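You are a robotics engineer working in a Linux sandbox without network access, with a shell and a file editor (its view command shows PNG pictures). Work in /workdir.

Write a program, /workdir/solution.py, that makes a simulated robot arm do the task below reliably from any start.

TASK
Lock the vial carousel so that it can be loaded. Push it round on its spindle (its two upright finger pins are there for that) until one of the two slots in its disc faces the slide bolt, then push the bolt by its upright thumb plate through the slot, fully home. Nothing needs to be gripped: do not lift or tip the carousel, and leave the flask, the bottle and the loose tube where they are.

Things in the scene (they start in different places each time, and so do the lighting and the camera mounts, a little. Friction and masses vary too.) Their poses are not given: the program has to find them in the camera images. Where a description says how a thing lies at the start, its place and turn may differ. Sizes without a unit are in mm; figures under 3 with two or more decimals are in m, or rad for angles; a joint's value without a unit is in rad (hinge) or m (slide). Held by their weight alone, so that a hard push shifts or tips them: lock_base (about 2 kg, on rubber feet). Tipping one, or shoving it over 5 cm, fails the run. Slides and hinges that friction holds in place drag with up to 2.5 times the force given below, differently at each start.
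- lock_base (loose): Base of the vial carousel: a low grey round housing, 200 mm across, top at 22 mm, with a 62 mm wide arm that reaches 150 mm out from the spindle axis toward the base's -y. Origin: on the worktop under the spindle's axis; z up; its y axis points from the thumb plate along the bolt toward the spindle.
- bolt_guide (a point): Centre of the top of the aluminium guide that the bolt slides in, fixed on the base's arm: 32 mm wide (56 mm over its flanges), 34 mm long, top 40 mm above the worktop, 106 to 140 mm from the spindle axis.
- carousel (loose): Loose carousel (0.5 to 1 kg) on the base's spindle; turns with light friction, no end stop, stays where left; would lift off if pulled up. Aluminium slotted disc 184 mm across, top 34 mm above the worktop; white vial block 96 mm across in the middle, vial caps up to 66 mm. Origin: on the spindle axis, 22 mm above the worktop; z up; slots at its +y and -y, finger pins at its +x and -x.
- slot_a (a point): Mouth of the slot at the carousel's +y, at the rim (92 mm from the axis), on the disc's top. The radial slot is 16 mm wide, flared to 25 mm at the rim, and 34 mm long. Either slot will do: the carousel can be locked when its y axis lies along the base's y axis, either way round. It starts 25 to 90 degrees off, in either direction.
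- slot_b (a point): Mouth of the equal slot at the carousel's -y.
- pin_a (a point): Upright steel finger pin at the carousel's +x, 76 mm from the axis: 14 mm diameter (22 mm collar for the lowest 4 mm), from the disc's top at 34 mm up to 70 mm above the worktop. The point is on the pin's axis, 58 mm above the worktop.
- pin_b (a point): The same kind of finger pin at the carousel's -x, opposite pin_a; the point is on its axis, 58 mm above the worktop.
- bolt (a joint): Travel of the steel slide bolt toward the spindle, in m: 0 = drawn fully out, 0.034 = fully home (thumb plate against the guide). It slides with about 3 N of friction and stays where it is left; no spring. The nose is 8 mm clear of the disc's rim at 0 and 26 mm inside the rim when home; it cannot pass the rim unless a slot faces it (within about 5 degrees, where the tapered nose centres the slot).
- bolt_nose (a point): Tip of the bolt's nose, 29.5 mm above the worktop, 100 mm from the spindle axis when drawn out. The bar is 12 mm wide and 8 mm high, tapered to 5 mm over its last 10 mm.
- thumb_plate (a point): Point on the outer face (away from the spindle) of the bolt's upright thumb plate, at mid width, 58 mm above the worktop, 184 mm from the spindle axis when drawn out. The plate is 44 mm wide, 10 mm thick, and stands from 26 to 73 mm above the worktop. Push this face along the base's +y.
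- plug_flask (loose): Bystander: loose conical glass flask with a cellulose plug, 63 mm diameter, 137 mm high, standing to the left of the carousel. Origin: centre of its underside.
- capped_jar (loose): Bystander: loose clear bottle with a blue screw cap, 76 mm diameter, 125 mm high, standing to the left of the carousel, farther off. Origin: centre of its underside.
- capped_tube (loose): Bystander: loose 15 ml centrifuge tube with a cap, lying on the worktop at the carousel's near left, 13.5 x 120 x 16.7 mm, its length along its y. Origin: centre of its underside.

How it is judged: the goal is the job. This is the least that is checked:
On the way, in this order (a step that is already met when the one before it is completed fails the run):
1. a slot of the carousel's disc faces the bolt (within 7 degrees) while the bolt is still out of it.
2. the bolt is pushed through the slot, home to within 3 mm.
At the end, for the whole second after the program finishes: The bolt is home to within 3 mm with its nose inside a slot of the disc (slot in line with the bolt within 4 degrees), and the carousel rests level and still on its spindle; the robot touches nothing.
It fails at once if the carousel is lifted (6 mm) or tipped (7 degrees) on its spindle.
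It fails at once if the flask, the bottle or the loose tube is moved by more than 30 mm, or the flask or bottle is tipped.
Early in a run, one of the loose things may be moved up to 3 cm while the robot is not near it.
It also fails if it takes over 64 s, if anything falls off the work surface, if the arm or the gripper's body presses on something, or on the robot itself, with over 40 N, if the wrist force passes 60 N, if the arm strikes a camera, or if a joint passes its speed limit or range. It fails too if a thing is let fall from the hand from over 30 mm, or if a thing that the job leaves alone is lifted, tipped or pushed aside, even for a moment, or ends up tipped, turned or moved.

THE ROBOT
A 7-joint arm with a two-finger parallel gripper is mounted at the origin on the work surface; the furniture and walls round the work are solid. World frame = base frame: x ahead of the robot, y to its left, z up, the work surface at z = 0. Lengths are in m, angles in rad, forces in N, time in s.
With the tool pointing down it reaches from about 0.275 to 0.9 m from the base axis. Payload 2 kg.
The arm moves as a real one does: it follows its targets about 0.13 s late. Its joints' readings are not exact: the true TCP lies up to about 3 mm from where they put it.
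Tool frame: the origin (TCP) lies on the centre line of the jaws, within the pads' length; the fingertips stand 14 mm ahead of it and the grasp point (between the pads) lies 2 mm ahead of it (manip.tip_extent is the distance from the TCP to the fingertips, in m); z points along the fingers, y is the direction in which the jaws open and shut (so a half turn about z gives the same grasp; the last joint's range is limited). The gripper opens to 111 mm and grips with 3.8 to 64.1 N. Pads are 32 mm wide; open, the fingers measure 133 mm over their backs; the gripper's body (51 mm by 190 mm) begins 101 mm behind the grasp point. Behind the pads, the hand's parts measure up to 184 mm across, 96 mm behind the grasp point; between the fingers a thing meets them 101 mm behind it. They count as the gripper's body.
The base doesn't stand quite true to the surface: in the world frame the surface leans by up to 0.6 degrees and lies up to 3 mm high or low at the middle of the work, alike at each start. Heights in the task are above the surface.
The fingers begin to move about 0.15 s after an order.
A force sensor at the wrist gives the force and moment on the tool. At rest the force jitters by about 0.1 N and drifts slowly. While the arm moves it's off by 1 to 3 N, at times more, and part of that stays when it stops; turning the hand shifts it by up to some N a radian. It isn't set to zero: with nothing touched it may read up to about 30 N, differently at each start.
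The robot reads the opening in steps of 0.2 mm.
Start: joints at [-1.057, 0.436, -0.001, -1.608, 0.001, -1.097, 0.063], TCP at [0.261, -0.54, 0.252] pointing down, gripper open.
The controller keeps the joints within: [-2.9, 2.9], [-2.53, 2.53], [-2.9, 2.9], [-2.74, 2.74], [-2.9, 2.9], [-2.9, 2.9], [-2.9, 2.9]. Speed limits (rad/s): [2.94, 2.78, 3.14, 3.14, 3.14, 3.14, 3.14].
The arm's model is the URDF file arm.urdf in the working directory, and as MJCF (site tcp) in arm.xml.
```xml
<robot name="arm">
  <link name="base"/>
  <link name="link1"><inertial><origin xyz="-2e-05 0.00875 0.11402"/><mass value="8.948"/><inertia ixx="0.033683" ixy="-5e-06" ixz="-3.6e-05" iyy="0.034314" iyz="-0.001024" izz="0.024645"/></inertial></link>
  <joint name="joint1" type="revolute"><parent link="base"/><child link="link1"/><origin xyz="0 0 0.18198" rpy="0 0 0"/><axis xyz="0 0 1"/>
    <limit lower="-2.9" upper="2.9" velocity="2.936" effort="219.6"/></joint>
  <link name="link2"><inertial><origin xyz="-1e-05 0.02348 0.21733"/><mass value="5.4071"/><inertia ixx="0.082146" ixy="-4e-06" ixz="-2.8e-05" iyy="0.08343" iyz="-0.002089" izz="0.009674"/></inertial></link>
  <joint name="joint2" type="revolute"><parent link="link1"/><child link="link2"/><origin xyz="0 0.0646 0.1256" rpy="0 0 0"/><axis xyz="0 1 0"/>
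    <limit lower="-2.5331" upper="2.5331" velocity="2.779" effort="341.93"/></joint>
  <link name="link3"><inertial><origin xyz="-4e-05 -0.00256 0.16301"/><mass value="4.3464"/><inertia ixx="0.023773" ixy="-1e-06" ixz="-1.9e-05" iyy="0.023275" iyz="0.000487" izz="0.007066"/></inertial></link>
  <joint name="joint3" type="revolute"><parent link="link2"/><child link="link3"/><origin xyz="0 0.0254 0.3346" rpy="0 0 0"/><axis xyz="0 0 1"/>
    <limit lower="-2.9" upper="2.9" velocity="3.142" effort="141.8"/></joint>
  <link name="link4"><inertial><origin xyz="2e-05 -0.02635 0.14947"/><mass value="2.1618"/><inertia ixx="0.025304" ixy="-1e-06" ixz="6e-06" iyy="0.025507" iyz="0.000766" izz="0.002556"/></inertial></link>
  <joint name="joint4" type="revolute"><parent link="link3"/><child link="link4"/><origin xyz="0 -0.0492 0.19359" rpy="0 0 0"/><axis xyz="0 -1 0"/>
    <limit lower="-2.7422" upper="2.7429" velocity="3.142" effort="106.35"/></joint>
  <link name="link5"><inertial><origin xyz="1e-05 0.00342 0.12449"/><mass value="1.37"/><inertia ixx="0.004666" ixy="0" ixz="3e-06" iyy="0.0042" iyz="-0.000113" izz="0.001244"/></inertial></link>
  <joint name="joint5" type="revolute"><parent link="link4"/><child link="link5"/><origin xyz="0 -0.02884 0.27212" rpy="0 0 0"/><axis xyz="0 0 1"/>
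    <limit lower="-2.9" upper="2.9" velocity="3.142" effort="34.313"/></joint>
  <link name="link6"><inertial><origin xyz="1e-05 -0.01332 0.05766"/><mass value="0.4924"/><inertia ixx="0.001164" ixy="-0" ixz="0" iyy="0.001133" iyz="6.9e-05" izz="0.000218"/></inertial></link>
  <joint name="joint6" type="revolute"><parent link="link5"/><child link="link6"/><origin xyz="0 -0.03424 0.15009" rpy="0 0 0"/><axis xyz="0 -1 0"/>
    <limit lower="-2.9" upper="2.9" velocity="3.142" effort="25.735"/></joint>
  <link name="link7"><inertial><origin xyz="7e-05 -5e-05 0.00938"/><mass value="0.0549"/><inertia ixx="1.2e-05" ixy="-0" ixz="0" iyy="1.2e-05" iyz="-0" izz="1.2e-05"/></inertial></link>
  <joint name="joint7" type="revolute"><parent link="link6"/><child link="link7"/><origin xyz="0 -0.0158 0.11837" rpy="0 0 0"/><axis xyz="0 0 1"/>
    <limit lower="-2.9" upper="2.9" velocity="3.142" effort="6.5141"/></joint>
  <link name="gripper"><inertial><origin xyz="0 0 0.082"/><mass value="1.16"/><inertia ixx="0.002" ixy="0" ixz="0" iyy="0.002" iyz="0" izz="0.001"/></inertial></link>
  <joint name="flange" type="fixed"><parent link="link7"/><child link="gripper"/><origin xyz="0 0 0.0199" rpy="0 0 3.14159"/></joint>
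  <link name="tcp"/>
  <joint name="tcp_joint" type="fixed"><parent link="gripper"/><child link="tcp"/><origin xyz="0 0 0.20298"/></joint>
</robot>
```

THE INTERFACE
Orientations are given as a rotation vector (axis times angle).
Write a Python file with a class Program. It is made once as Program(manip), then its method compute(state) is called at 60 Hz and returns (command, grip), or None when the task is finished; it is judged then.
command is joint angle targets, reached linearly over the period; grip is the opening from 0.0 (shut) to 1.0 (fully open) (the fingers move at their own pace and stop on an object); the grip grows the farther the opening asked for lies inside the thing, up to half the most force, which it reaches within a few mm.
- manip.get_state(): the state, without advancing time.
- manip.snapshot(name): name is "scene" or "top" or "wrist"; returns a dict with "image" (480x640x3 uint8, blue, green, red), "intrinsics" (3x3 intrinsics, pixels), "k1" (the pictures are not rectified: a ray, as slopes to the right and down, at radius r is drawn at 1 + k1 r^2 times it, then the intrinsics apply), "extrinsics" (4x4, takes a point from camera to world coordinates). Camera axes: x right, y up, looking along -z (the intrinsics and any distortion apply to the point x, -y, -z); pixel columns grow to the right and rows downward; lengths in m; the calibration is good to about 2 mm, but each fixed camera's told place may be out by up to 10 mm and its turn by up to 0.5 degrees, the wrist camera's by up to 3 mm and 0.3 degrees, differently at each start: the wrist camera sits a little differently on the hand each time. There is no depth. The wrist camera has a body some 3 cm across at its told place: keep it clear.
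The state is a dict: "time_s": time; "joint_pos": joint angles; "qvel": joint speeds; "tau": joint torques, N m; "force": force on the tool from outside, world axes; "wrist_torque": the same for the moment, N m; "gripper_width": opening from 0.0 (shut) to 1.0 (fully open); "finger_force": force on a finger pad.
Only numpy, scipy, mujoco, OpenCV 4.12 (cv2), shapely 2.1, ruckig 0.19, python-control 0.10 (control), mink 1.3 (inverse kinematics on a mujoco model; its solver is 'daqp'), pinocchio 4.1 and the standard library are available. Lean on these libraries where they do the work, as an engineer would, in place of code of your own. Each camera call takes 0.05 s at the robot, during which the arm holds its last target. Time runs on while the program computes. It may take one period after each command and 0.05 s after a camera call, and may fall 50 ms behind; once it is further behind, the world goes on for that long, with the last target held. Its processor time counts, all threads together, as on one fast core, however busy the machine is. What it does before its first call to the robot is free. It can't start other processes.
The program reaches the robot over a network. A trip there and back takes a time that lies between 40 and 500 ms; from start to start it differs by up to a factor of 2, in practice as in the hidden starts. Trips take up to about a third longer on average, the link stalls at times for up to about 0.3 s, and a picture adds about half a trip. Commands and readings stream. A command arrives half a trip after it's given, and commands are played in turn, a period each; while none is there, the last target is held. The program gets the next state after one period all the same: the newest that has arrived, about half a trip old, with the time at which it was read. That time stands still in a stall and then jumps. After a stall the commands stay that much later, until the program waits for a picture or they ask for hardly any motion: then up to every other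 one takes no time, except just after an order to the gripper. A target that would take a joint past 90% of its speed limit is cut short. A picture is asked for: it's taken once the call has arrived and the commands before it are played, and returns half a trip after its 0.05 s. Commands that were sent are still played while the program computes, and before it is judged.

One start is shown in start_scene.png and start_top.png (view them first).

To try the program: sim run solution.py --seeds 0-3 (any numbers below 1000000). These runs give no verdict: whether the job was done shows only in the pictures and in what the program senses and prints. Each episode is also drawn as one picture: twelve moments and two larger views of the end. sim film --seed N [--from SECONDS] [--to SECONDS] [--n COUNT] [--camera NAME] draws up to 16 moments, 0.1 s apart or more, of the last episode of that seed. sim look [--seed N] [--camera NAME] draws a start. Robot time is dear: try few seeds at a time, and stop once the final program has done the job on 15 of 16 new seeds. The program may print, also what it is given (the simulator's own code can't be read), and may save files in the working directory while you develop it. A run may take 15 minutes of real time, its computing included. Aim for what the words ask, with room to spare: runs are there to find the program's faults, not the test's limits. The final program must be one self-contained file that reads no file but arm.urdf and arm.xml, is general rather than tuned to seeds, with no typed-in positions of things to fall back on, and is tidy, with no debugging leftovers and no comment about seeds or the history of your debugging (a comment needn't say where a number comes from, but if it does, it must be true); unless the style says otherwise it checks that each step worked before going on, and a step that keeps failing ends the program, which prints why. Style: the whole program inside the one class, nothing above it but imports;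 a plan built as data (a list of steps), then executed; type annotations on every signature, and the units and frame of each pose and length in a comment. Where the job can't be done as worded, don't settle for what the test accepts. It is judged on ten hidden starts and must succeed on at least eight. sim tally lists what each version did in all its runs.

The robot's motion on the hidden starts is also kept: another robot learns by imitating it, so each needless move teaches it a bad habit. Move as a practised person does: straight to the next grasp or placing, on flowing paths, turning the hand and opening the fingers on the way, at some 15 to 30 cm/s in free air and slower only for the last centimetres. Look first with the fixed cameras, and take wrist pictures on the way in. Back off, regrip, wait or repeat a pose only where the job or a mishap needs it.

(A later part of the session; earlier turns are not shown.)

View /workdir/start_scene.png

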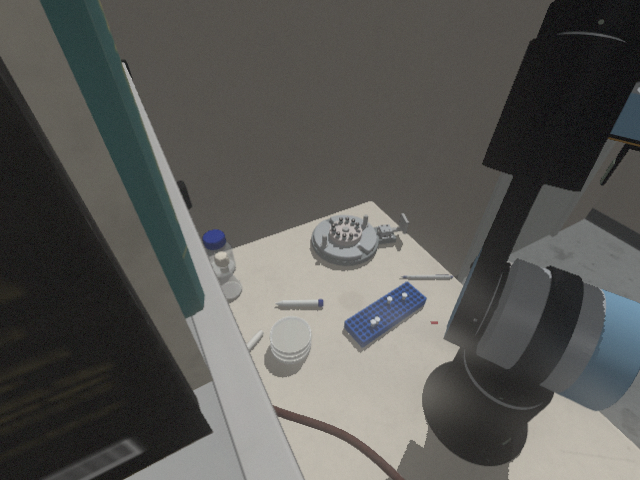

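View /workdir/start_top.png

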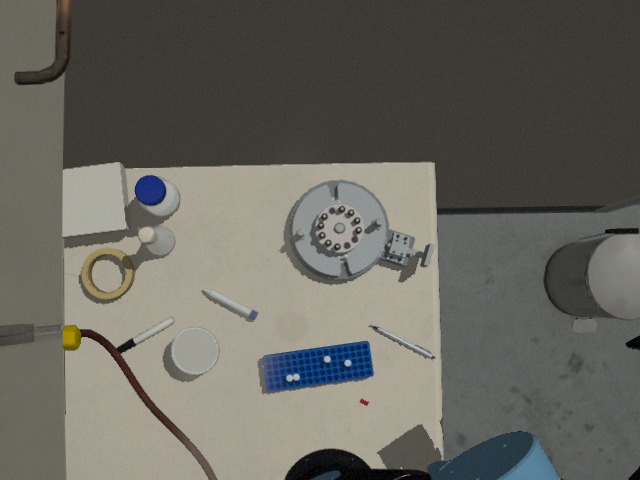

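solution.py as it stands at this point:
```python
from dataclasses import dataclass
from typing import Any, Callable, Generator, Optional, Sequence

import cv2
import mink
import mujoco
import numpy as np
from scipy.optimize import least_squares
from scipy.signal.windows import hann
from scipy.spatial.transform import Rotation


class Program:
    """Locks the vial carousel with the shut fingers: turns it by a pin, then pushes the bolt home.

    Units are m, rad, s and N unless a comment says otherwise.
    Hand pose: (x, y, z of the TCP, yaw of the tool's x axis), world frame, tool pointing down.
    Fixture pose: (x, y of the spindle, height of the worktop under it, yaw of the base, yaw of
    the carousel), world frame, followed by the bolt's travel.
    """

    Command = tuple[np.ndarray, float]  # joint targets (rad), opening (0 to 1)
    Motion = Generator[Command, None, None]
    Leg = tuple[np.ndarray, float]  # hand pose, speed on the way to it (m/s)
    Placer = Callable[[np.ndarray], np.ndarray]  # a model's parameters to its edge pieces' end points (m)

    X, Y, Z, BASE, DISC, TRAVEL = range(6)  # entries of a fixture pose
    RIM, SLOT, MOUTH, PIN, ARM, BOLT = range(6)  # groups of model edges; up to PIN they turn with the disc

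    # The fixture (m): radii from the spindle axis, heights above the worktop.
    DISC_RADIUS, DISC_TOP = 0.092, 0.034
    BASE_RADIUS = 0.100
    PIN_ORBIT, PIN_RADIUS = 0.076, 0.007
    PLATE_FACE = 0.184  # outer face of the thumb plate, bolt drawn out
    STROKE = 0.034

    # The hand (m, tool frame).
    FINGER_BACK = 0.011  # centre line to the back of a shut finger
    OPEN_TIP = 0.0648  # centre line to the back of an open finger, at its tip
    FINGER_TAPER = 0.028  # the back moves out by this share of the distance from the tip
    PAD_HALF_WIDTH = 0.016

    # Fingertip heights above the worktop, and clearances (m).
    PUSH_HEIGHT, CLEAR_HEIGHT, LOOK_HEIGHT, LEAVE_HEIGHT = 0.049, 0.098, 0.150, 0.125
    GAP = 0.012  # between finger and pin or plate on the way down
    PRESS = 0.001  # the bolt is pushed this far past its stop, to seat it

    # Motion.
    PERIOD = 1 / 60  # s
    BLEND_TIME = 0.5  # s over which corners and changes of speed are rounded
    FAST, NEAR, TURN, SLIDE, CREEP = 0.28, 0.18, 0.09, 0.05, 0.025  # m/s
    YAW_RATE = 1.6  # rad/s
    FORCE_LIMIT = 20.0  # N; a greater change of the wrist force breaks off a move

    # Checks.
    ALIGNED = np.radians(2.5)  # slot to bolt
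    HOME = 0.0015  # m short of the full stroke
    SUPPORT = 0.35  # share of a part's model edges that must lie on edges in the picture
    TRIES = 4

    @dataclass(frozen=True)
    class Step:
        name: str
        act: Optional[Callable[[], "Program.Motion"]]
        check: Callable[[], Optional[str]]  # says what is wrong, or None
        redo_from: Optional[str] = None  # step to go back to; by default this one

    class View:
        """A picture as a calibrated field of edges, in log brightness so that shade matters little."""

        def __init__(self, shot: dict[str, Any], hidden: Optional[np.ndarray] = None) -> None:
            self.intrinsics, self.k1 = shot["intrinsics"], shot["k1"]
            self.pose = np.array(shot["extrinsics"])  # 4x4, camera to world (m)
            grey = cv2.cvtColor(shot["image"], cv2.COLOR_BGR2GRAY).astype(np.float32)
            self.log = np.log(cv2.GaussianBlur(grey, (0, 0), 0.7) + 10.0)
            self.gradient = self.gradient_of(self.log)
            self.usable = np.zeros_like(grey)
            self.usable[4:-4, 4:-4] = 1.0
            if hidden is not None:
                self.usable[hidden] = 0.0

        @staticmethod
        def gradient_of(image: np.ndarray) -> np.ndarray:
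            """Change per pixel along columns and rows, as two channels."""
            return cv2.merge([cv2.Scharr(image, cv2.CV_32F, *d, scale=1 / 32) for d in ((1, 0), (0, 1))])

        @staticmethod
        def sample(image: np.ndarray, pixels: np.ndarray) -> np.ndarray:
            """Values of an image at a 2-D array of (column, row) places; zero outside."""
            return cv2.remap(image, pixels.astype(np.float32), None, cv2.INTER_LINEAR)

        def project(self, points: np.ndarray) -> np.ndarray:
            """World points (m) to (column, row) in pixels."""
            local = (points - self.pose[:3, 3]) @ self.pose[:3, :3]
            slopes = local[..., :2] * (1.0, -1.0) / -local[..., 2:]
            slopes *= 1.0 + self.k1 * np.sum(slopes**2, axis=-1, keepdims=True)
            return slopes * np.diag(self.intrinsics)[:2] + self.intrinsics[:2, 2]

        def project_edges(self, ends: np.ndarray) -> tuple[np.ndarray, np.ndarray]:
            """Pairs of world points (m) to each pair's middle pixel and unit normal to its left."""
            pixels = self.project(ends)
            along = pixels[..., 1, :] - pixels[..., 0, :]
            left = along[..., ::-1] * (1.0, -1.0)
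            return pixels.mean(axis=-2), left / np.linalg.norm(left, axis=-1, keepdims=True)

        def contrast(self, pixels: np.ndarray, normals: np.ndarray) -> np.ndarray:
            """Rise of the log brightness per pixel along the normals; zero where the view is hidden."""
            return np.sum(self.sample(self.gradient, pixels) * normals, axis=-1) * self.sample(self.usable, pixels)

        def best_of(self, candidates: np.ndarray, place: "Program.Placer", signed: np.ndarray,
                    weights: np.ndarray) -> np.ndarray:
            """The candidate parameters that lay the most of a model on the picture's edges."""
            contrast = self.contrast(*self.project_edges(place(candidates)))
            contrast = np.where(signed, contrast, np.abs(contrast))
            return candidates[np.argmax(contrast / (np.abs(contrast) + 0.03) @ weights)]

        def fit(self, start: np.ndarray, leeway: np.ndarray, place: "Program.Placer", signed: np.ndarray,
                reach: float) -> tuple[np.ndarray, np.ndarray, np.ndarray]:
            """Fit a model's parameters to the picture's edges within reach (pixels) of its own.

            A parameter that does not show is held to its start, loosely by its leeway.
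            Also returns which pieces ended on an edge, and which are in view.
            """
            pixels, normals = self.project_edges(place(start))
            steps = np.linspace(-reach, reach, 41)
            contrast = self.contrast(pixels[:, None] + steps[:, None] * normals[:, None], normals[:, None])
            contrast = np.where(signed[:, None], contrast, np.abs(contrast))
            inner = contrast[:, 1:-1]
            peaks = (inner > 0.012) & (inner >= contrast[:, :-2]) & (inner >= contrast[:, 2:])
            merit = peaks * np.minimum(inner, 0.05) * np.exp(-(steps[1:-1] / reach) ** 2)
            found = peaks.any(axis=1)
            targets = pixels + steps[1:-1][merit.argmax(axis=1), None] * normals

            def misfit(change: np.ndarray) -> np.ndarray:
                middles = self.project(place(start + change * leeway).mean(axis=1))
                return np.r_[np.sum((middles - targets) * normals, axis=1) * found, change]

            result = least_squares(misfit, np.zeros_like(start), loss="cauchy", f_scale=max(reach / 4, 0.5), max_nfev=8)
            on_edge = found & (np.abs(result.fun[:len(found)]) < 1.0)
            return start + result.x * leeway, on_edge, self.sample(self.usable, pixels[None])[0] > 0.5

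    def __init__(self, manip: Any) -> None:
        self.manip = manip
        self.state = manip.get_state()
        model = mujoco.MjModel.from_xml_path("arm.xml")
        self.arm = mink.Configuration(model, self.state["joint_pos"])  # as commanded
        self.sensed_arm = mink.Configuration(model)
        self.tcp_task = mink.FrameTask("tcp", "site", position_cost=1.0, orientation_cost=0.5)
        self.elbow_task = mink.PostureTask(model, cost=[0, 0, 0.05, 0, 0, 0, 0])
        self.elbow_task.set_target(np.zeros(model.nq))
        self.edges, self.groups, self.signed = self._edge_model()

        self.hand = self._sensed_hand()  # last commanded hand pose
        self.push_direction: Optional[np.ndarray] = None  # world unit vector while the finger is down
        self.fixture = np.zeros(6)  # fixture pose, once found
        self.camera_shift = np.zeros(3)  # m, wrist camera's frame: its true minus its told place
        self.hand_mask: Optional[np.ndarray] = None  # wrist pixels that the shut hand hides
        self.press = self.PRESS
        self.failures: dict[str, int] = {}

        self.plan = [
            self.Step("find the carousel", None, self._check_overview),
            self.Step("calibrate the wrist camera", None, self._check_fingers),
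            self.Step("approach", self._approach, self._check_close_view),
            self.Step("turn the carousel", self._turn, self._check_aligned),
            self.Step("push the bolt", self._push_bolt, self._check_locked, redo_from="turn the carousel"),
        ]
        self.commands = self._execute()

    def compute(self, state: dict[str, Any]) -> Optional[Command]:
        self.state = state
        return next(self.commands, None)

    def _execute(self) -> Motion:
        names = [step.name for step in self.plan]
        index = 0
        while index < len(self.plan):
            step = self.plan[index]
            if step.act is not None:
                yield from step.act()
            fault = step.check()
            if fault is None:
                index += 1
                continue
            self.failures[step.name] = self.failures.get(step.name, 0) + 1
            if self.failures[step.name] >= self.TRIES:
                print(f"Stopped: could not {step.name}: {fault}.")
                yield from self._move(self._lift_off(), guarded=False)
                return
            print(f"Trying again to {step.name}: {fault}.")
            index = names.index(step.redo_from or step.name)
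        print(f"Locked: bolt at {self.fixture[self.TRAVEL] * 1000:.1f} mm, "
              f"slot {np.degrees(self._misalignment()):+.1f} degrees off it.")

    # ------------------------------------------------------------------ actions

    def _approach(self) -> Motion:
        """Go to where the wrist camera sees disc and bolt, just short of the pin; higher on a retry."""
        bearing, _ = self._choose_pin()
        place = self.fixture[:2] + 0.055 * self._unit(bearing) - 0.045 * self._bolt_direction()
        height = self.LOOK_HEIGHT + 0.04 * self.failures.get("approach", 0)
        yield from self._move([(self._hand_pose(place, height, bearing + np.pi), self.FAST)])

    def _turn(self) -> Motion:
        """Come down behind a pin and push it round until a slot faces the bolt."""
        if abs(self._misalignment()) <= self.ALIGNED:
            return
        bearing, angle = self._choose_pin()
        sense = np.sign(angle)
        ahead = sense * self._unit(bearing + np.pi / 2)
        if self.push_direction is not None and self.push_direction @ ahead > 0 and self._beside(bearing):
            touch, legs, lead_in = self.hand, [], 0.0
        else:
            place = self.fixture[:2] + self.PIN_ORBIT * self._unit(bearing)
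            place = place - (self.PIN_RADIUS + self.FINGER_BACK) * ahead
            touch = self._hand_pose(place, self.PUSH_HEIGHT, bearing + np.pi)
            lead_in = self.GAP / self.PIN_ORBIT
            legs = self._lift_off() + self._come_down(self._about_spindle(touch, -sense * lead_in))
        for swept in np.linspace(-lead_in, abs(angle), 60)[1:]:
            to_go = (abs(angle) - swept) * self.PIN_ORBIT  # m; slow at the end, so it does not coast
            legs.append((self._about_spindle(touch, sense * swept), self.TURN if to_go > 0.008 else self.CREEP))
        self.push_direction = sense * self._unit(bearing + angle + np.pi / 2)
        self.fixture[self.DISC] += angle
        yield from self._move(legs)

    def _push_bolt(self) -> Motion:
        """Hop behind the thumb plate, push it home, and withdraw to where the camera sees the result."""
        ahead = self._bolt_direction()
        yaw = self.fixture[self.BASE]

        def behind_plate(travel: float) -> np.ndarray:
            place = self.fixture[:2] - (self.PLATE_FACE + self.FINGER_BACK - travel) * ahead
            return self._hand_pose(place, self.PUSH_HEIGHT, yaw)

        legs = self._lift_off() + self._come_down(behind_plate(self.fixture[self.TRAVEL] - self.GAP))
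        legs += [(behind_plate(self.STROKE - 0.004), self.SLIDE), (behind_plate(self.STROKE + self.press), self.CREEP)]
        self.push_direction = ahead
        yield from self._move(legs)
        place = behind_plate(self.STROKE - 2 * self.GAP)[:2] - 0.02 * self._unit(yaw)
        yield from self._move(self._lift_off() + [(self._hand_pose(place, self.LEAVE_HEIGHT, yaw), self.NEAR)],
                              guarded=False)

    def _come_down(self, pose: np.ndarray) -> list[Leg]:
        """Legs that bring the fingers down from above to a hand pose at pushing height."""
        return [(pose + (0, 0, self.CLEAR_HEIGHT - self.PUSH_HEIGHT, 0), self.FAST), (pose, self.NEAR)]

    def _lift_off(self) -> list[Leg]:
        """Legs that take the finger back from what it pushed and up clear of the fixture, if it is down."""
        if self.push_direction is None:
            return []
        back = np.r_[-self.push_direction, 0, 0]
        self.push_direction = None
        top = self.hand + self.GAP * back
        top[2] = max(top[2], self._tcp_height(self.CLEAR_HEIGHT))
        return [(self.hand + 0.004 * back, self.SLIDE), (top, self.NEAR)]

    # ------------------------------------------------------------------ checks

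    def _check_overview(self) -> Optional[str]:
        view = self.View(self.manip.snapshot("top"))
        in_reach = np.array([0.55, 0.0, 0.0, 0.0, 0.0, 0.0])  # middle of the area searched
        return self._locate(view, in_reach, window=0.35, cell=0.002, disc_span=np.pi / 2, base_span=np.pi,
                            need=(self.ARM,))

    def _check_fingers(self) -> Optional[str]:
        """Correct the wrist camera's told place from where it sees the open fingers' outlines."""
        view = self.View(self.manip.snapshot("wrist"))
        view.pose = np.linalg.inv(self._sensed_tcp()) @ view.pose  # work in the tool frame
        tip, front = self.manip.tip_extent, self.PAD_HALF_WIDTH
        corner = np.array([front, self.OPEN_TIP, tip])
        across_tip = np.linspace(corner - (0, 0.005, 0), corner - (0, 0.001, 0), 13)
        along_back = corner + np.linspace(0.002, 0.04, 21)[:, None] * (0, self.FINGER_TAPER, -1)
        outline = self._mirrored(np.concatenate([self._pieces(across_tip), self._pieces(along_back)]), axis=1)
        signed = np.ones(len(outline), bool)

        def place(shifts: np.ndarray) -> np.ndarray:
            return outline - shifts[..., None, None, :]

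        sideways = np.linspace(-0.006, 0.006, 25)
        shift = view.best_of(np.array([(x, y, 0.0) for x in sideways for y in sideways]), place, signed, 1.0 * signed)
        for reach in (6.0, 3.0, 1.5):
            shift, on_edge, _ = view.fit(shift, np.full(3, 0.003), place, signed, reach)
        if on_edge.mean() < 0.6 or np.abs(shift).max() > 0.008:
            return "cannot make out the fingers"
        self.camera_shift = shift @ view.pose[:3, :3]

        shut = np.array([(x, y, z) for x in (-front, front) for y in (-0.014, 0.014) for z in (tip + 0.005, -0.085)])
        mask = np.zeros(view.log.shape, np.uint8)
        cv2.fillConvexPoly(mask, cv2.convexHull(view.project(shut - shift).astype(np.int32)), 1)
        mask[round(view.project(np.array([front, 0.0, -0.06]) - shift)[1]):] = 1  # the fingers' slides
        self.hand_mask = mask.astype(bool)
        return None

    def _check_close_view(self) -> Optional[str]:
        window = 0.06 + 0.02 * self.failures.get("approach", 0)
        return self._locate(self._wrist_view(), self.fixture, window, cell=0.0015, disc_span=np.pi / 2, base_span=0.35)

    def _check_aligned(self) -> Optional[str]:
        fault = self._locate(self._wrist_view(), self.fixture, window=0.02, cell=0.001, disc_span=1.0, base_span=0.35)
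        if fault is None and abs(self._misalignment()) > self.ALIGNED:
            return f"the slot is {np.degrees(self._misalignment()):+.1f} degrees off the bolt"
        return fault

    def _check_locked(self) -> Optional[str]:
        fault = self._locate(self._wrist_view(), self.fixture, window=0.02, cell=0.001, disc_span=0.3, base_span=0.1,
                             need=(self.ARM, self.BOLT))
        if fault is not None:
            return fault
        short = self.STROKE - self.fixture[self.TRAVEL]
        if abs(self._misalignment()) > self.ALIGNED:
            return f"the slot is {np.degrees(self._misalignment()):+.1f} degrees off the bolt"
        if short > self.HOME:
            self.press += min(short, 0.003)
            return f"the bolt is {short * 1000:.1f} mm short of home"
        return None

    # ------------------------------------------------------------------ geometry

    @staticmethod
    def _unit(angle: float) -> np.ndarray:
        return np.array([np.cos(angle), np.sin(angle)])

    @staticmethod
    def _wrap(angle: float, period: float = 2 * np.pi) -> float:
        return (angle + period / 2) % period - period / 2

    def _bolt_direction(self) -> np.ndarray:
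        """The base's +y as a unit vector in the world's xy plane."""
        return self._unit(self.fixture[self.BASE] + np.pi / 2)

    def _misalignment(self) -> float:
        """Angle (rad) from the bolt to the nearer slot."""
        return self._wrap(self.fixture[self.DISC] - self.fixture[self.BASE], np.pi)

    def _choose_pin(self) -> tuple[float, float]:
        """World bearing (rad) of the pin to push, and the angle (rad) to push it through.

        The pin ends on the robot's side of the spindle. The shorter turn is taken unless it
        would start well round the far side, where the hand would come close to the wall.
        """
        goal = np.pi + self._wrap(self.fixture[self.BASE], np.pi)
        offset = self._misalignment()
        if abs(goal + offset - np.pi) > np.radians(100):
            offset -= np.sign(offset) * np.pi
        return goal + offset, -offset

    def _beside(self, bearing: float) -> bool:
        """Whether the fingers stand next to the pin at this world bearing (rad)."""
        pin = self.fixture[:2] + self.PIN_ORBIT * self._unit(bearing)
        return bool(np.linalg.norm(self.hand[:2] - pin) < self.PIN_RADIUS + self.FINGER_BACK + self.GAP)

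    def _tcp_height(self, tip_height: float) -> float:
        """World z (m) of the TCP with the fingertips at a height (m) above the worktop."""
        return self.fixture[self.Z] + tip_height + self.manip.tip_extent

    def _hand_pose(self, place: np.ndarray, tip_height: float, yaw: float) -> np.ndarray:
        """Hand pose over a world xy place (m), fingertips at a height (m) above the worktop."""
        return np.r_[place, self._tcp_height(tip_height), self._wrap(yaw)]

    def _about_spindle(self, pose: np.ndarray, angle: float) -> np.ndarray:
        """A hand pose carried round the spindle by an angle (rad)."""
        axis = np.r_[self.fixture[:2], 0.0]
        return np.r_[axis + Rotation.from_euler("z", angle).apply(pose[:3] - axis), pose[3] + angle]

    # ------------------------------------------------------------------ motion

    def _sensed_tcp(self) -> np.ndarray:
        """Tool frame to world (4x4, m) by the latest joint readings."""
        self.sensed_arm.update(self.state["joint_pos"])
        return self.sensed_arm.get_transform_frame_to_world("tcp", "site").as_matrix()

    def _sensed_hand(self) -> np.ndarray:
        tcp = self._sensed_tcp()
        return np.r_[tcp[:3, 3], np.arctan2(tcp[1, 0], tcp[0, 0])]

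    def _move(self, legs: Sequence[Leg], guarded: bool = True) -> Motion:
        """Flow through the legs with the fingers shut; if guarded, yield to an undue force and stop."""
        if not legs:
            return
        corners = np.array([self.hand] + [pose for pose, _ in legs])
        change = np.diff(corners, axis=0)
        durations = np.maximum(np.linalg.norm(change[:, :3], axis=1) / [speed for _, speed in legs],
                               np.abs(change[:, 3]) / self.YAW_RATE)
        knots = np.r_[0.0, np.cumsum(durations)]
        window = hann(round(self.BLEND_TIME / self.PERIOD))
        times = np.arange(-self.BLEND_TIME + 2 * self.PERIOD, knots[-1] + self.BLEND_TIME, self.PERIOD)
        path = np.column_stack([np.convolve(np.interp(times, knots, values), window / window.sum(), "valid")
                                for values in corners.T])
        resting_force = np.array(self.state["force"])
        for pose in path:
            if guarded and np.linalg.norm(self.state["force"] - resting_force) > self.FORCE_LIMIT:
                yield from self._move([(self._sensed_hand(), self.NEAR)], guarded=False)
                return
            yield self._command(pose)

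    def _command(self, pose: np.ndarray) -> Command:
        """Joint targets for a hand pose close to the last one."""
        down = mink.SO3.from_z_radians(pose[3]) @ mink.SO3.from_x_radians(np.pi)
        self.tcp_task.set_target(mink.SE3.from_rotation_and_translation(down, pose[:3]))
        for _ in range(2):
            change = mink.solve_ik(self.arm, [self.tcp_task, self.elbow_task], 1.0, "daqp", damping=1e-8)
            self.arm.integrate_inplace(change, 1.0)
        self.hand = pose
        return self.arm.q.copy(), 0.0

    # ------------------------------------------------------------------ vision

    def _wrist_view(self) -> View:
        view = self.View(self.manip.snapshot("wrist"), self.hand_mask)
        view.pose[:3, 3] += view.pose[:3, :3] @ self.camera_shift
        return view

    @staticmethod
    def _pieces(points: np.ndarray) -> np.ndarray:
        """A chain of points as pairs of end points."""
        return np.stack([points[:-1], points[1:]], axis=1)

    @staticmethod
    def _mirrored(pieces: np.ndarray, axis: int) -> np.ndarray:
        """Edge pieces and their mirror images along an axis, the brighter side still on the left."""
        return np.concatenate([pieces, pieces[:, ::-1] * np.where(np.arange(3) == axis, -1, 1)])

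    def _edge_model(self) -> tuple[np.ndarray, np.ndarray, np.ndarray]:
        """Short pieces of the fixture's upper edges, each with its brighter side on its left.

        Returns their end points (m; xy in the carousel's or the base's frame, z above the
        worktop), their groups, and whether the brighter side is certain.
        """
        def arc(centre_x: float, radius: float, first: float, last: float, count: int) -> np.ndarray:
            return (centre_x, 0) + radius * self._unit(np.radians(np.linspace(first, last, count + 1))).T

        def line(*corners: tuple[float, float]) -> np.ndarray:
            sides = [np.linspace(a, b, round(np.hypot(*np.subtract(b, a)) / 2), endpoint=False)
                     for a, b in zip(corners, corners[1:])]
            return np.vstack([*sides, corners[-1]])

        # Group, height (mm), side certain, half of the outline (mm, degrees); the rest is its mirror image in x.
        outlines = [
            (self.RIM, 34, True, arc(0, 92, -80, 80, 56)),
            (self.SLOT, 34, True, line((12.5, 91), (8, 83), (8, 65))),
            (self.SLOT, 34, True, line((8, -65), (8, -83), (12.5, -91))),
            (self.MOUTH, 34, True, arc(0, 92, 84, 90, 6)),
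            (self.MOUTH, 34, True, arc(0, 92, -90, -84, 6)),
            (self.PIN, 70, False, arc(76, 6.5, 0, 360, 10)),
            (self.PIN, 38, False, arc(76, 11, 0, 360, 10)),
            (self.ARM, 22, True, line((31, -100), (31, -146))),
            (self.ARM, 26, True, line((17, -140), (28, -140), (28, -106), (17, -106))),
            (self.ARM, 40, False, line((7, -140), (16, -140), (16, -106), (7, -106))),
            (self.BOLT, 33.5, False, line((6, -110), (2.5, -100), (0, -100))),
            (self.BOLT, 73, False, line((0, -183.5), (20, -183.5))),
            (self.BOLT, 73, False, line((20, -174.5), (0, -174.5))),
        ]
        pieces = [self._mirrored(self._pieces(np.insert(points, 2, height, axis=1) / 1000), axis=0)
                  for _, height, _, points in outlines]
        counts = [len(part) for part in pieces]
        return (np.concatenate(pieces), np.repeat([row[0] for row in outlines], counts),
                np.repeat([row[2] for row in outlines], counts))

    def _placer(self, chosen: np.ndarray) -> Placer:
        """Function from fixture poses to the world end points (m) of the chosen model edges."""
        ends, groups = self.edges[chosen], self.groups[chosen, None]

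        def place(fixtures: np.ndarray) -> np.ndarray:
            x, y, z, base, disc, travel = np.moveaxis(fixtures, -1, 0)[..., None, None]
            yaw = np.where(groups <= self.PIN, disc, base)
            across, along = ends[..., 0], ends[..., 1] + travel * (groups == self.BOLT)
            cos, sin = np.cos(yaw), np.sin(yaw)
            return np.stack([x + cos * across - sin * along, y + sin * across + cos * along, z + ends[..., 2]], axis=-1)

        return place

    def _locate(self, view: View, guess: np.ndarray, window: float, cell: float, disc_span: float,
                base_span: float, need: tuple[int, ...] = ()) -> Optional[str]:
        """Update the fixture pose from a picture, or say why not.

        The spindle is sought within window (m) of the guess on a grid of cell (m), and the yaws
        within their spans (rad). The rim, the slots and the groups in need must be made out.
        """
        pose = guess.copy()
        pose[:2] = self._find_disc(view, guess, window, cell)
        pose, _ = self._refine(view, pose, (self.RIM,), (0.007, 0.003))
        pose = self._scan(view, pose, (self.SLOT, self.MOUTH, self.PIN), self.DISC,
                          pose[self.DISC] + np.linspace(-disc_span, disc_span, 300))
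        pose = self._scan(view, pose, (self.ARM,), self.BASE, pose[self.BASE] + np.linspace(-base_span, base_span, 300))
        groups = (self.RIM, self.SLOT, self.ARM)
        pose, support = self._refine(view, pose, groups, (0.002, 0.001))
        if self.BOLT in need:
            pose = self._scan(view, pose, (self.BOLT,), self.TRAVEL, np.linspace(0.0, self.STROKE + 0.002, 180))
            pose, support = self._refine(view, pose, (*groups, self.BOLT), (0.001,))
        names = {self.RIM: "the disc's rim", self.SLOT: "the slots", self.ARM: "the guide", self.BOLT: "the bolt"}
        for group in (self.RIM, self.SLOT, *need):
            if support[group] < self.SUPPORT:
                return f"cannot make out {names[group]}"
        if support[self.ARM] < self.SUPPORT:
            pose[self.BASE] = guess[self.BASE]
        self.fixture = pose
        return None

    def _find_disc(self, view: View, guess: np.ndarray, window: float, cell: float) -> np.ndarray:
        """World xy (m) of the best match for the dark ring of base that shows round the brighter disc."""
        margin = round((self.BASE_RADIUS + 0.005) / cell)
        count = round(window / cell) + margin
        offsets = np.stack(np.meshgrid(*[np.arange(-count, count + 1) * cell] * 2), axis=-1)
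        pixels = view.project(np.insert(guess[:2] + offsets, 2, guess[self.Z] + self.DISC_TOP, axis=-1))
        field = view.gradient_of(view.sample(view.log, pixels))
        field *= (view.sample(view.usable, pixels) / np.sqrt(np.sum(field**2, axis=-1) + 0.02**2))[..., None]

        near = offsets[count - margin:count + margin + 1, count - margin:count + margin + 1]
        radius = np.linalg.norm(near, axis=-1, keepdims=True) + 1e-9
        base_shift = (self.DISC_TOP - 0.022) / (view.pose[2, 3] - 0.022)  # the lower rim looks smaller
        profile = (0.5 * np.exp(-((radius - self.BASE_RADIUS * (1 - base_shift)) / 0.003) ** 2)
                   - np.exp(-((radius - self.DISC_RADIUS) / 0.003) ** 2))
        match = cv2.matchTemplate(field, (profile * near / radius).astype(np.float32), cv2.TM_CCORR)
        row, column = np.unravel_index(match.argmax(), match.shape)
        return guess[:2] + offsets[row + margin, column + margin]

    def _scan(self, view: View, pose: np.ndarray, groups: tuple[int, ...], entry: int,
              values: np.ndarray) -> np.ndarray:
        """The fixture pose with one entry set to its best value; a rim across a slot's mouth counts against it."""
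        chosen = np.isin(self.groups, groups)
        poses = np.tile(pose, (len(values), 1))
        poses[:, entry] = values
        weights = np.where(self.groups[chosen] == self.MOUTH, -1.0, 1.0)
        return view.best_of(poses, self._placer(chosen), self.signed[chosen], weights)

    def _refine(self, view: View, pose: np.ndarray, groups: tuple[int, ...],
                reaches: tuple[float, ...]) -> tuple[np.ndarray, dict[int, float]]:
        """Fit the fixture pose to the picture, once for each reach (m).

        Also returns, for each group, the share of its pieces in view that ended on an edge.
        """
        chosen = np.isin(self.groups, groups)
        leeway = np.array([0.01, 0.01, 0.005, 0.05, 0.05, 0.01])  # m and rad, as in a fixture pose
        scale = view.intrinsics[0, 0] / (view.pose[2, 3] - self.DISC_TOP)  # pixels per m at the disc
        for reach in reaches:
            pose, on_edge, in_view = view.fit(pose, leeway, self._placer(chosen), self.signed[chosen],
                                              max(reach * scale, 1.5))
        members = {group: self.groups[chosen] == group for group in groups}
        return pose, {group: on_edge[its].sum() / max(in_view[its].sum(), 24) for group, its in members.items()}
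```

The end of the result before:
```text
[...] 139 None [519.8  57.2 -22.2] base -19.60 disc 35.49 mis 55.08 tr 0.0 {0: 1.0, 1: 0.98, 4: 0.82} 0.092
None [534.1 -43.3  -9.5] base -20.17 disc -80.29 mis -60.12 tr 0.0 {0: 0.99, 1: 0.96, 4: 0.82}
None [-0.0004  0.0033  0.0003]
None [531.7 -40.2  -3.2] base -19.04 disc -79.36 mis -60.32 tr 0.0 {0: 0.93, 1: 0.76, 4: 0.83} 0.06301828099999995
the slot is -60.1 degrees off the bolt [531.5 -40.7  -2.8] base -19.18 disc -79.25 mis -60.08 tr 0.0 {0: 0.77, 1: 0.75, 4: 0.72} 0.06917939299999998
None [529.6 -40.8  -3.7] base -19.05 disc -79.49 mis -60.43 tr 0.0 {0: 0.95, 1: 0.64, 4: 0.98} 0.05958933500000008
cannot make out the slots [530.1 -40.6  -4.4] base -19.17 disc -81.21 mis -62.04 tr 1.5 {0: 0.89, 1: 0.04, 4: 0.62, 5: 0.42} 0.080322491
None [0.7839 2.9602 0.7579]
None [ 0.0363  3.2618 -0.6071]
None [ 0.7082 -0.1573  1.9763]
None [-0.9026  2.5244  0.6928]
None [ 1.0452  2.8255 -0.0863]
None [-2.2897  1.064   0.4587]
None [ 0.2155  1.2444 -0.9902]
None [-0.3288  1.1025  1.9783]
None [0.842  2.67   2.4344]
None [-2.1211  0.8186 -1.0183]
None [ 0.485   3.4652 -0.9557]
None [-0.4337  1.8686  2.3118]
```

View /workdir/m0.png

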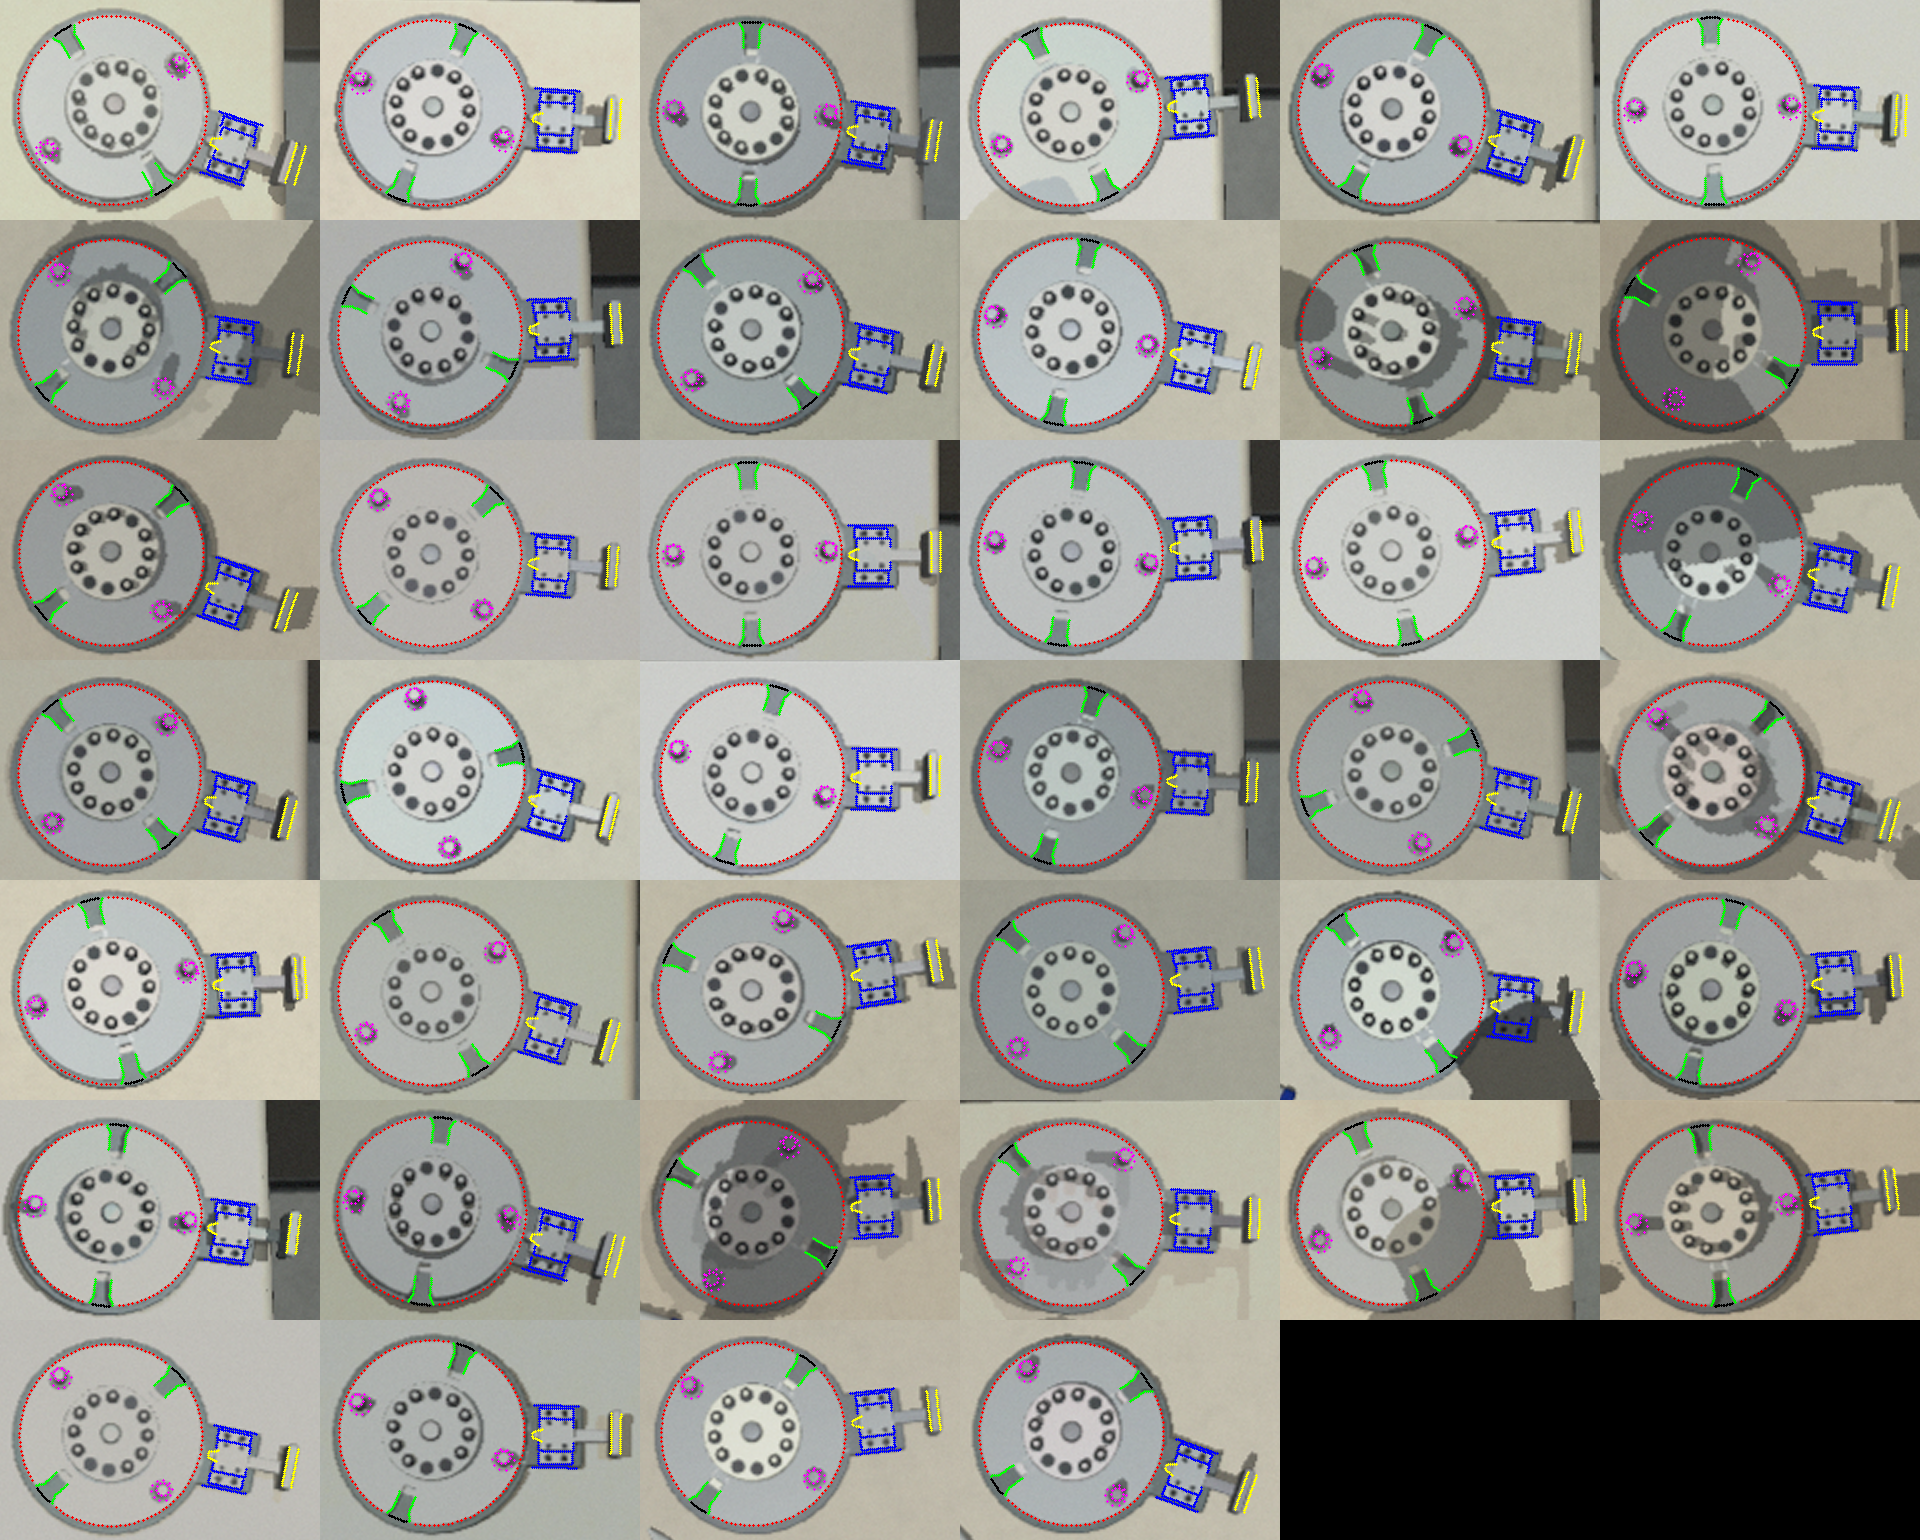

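```bash
cd /workdir; python - <<'E'
s=open('solution.py').read()
a=s.index("        return self._locate(view, in_reach"); b=s.index("    def _check_fingers")
s=s[:a]+'''        fault = self._locate(view, in_reach, window=0.35, cell=0.002, disc_span=np.pi / 2, base_span=np.pi,
                             need=(self.ARM,))
        self.fixture[self.Z] = 0.0  # this camera is too far off to judge the height
        return fault

'''+s[b:]
open('solution.py','w').write(s)
E
cat > dev/logged.py <<'E'
import numpy as np, pickle, time, glob
ns={'__name__':__name__}
exec(open('/workdir/solution.py').read(),globals())
Base=Program
class Tap:
    def __init__(s,m,o): s.m=m; s.o=o; s.tip_extent=m.tip_extent
    def get_state(s): return s.m.get_state()
    def snapshot(s,n):
        d=s.m.snapshot(n); s.o.shots.append(dict(d,name=n,tick=len(s.o.log),st=s.o.state,hand=s.o.hand.copy(),prior=s.o.fixture.copy())); return d
class Program(Base):
    def __init__(s,m):
        s.shots=[]; s.log=[]; super().__init__(Tap(m,s))
    def _refine(s,*a):
        s.last=super()._refine(*a); return s.last
    def _locate(s,*a,**k):
        r=super()._locate(*a,**k); f,sup=s.last; s.shots[-1]['fit']=f.copy()
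        print(f"t={s.state['time_s']:.2f}",(f[:3]*1000).round(1),f"base {np.degrees(f[3]):.2f} mis {np.degrees(s._wrap(f[4]-f[3],np.pi)):.2f} tr {f[5]*1000:.1f}",{k:round(float(v),2) for k,v in sup.items()},r)
        return r
    def compute(s,st):
        o=super().compute(st); s.log.append((st,o,s.hand.copy()))
        if o is None:
            n=len(glob.glob('/workdir/data/run_*.pkl')); print('log',n,'shift',(s.camera_shift*1000).round(2))
            pickle.dump((s.shots,s.log),open(f'/workdir/data/run_{n}_{int(s.shots[0]["fit"][1]*1e4)}.pkl','wb'))
        return o
E
sim run dev/logged.py --seeds 0-1; ls data
```

```text
seed 0: ran (18.88 s, 0.12 s of it while the program computed)
  peaks (forces smoothed over 0.04 s; joint_speed as a share of its limit): {'wrist_N': 13.42, 'joint_speed': 0.39}
  printed:
    t=0.00 [534.1 -43.3  -9.5] base -20.17 mis -60.12 tr 0.0 {0: 0.99, 1: 0.96, 4: 0.82} None
    t=3.20 [531.6 -41.7  -3.5] base -19.12 mis -60.20 tr 0.0 {0: 0.96, 1: 0.54, 4: 0.8} None
    t=5.96 [531.  -42.   -3.6] base -19.12 mis -1.81 tr 0.0 {0: 0.83, 1: 0.5, 4: 0.91} None
    t=10.38 [530.3 -41.4  -4.4] base -19.34 mis -1.39 tr 22.8 {0: 1.02, 1: 0.64, 4: 0.44, 5: 0.37} None
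    Trying again to push the bolt: the bolt is 11.2 mm short of home.
    t=10.38 [530.1 -41.   -5.3] base -19.24 mis -1.33 tr 22.8 {0: 0.95, 1: 0.82, 4: 0.39} None
    t=13.66 [530.9 -40.5  -3.7] base -19.43 mis -1.44 tr 23.5 {0: 1.0, 1: 0.71, 4: 0.42, 5: 0.42} None
    Trying again to push the bolt: the bolt is 10.5 mm short of home.
    t=13.66 [530.5 -39.7  -5.2] base -19.28 mis -1.43 tr 23.5 {0: 0.93, 1: 0.68, 4: 0.44} None
    t=17.10 [531.9 -35.7  -4.7] base -19.34 mis -1.34 tr 34.5 {0: 0.82, 1: 0.71, 4: 0.51, 5: 0.48} None
    Locked: bolt at 34.5 mm, slot -1.3 degrees off it.
    log 1 shift [-0.45  3.3   0.21]
seed 1: ran (11.98 s, 0.12 s of it while the program computed)
  peaks (forces smoothed over 0.04 s; joint_speed as a share of its limit): {'wrist_N': 11.25, 'joint_speed': 0.42}
  printed:
    t=0.00 [519.  123.3 -12.5] base 6.79 mis 78.44 tr 0.0 {0: 0.97, 1: 1.0, 4: 0.81} None
    t=3.27 [525.9 113.5  -2.6] base 7.57 mis 78.11 tr 0.0 {0: 0.91, 1: 0.68, 4: 0.83} None
    t=6.13 [526.  114.6  -3.5] base 7.95 mis 1.24 tr 0.0 {0: 0.6, 1: 0.44, 4: 0.64} None
    t=10.28 [525.7 115.3  -2. ] base 7.94 mis 1.44 tr 32.6 {0: 1.0, 1: 0.82, 4: 0.51, 5: 0.75} None
    Locked: bolt at 32.6 mm, slot +1.4 degrees off it.
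    log 0 shift [2.25 2.63 0.83]
seed 0 drawn, picture: /workdir/pics/film_4_0.png
seed 1 drawn, picture: /workdir/pics/film_4_1.png
2 run
looks
p0.pkl
p1.pkl
run_0_1232.pkl
run_1_-433.pkl
```

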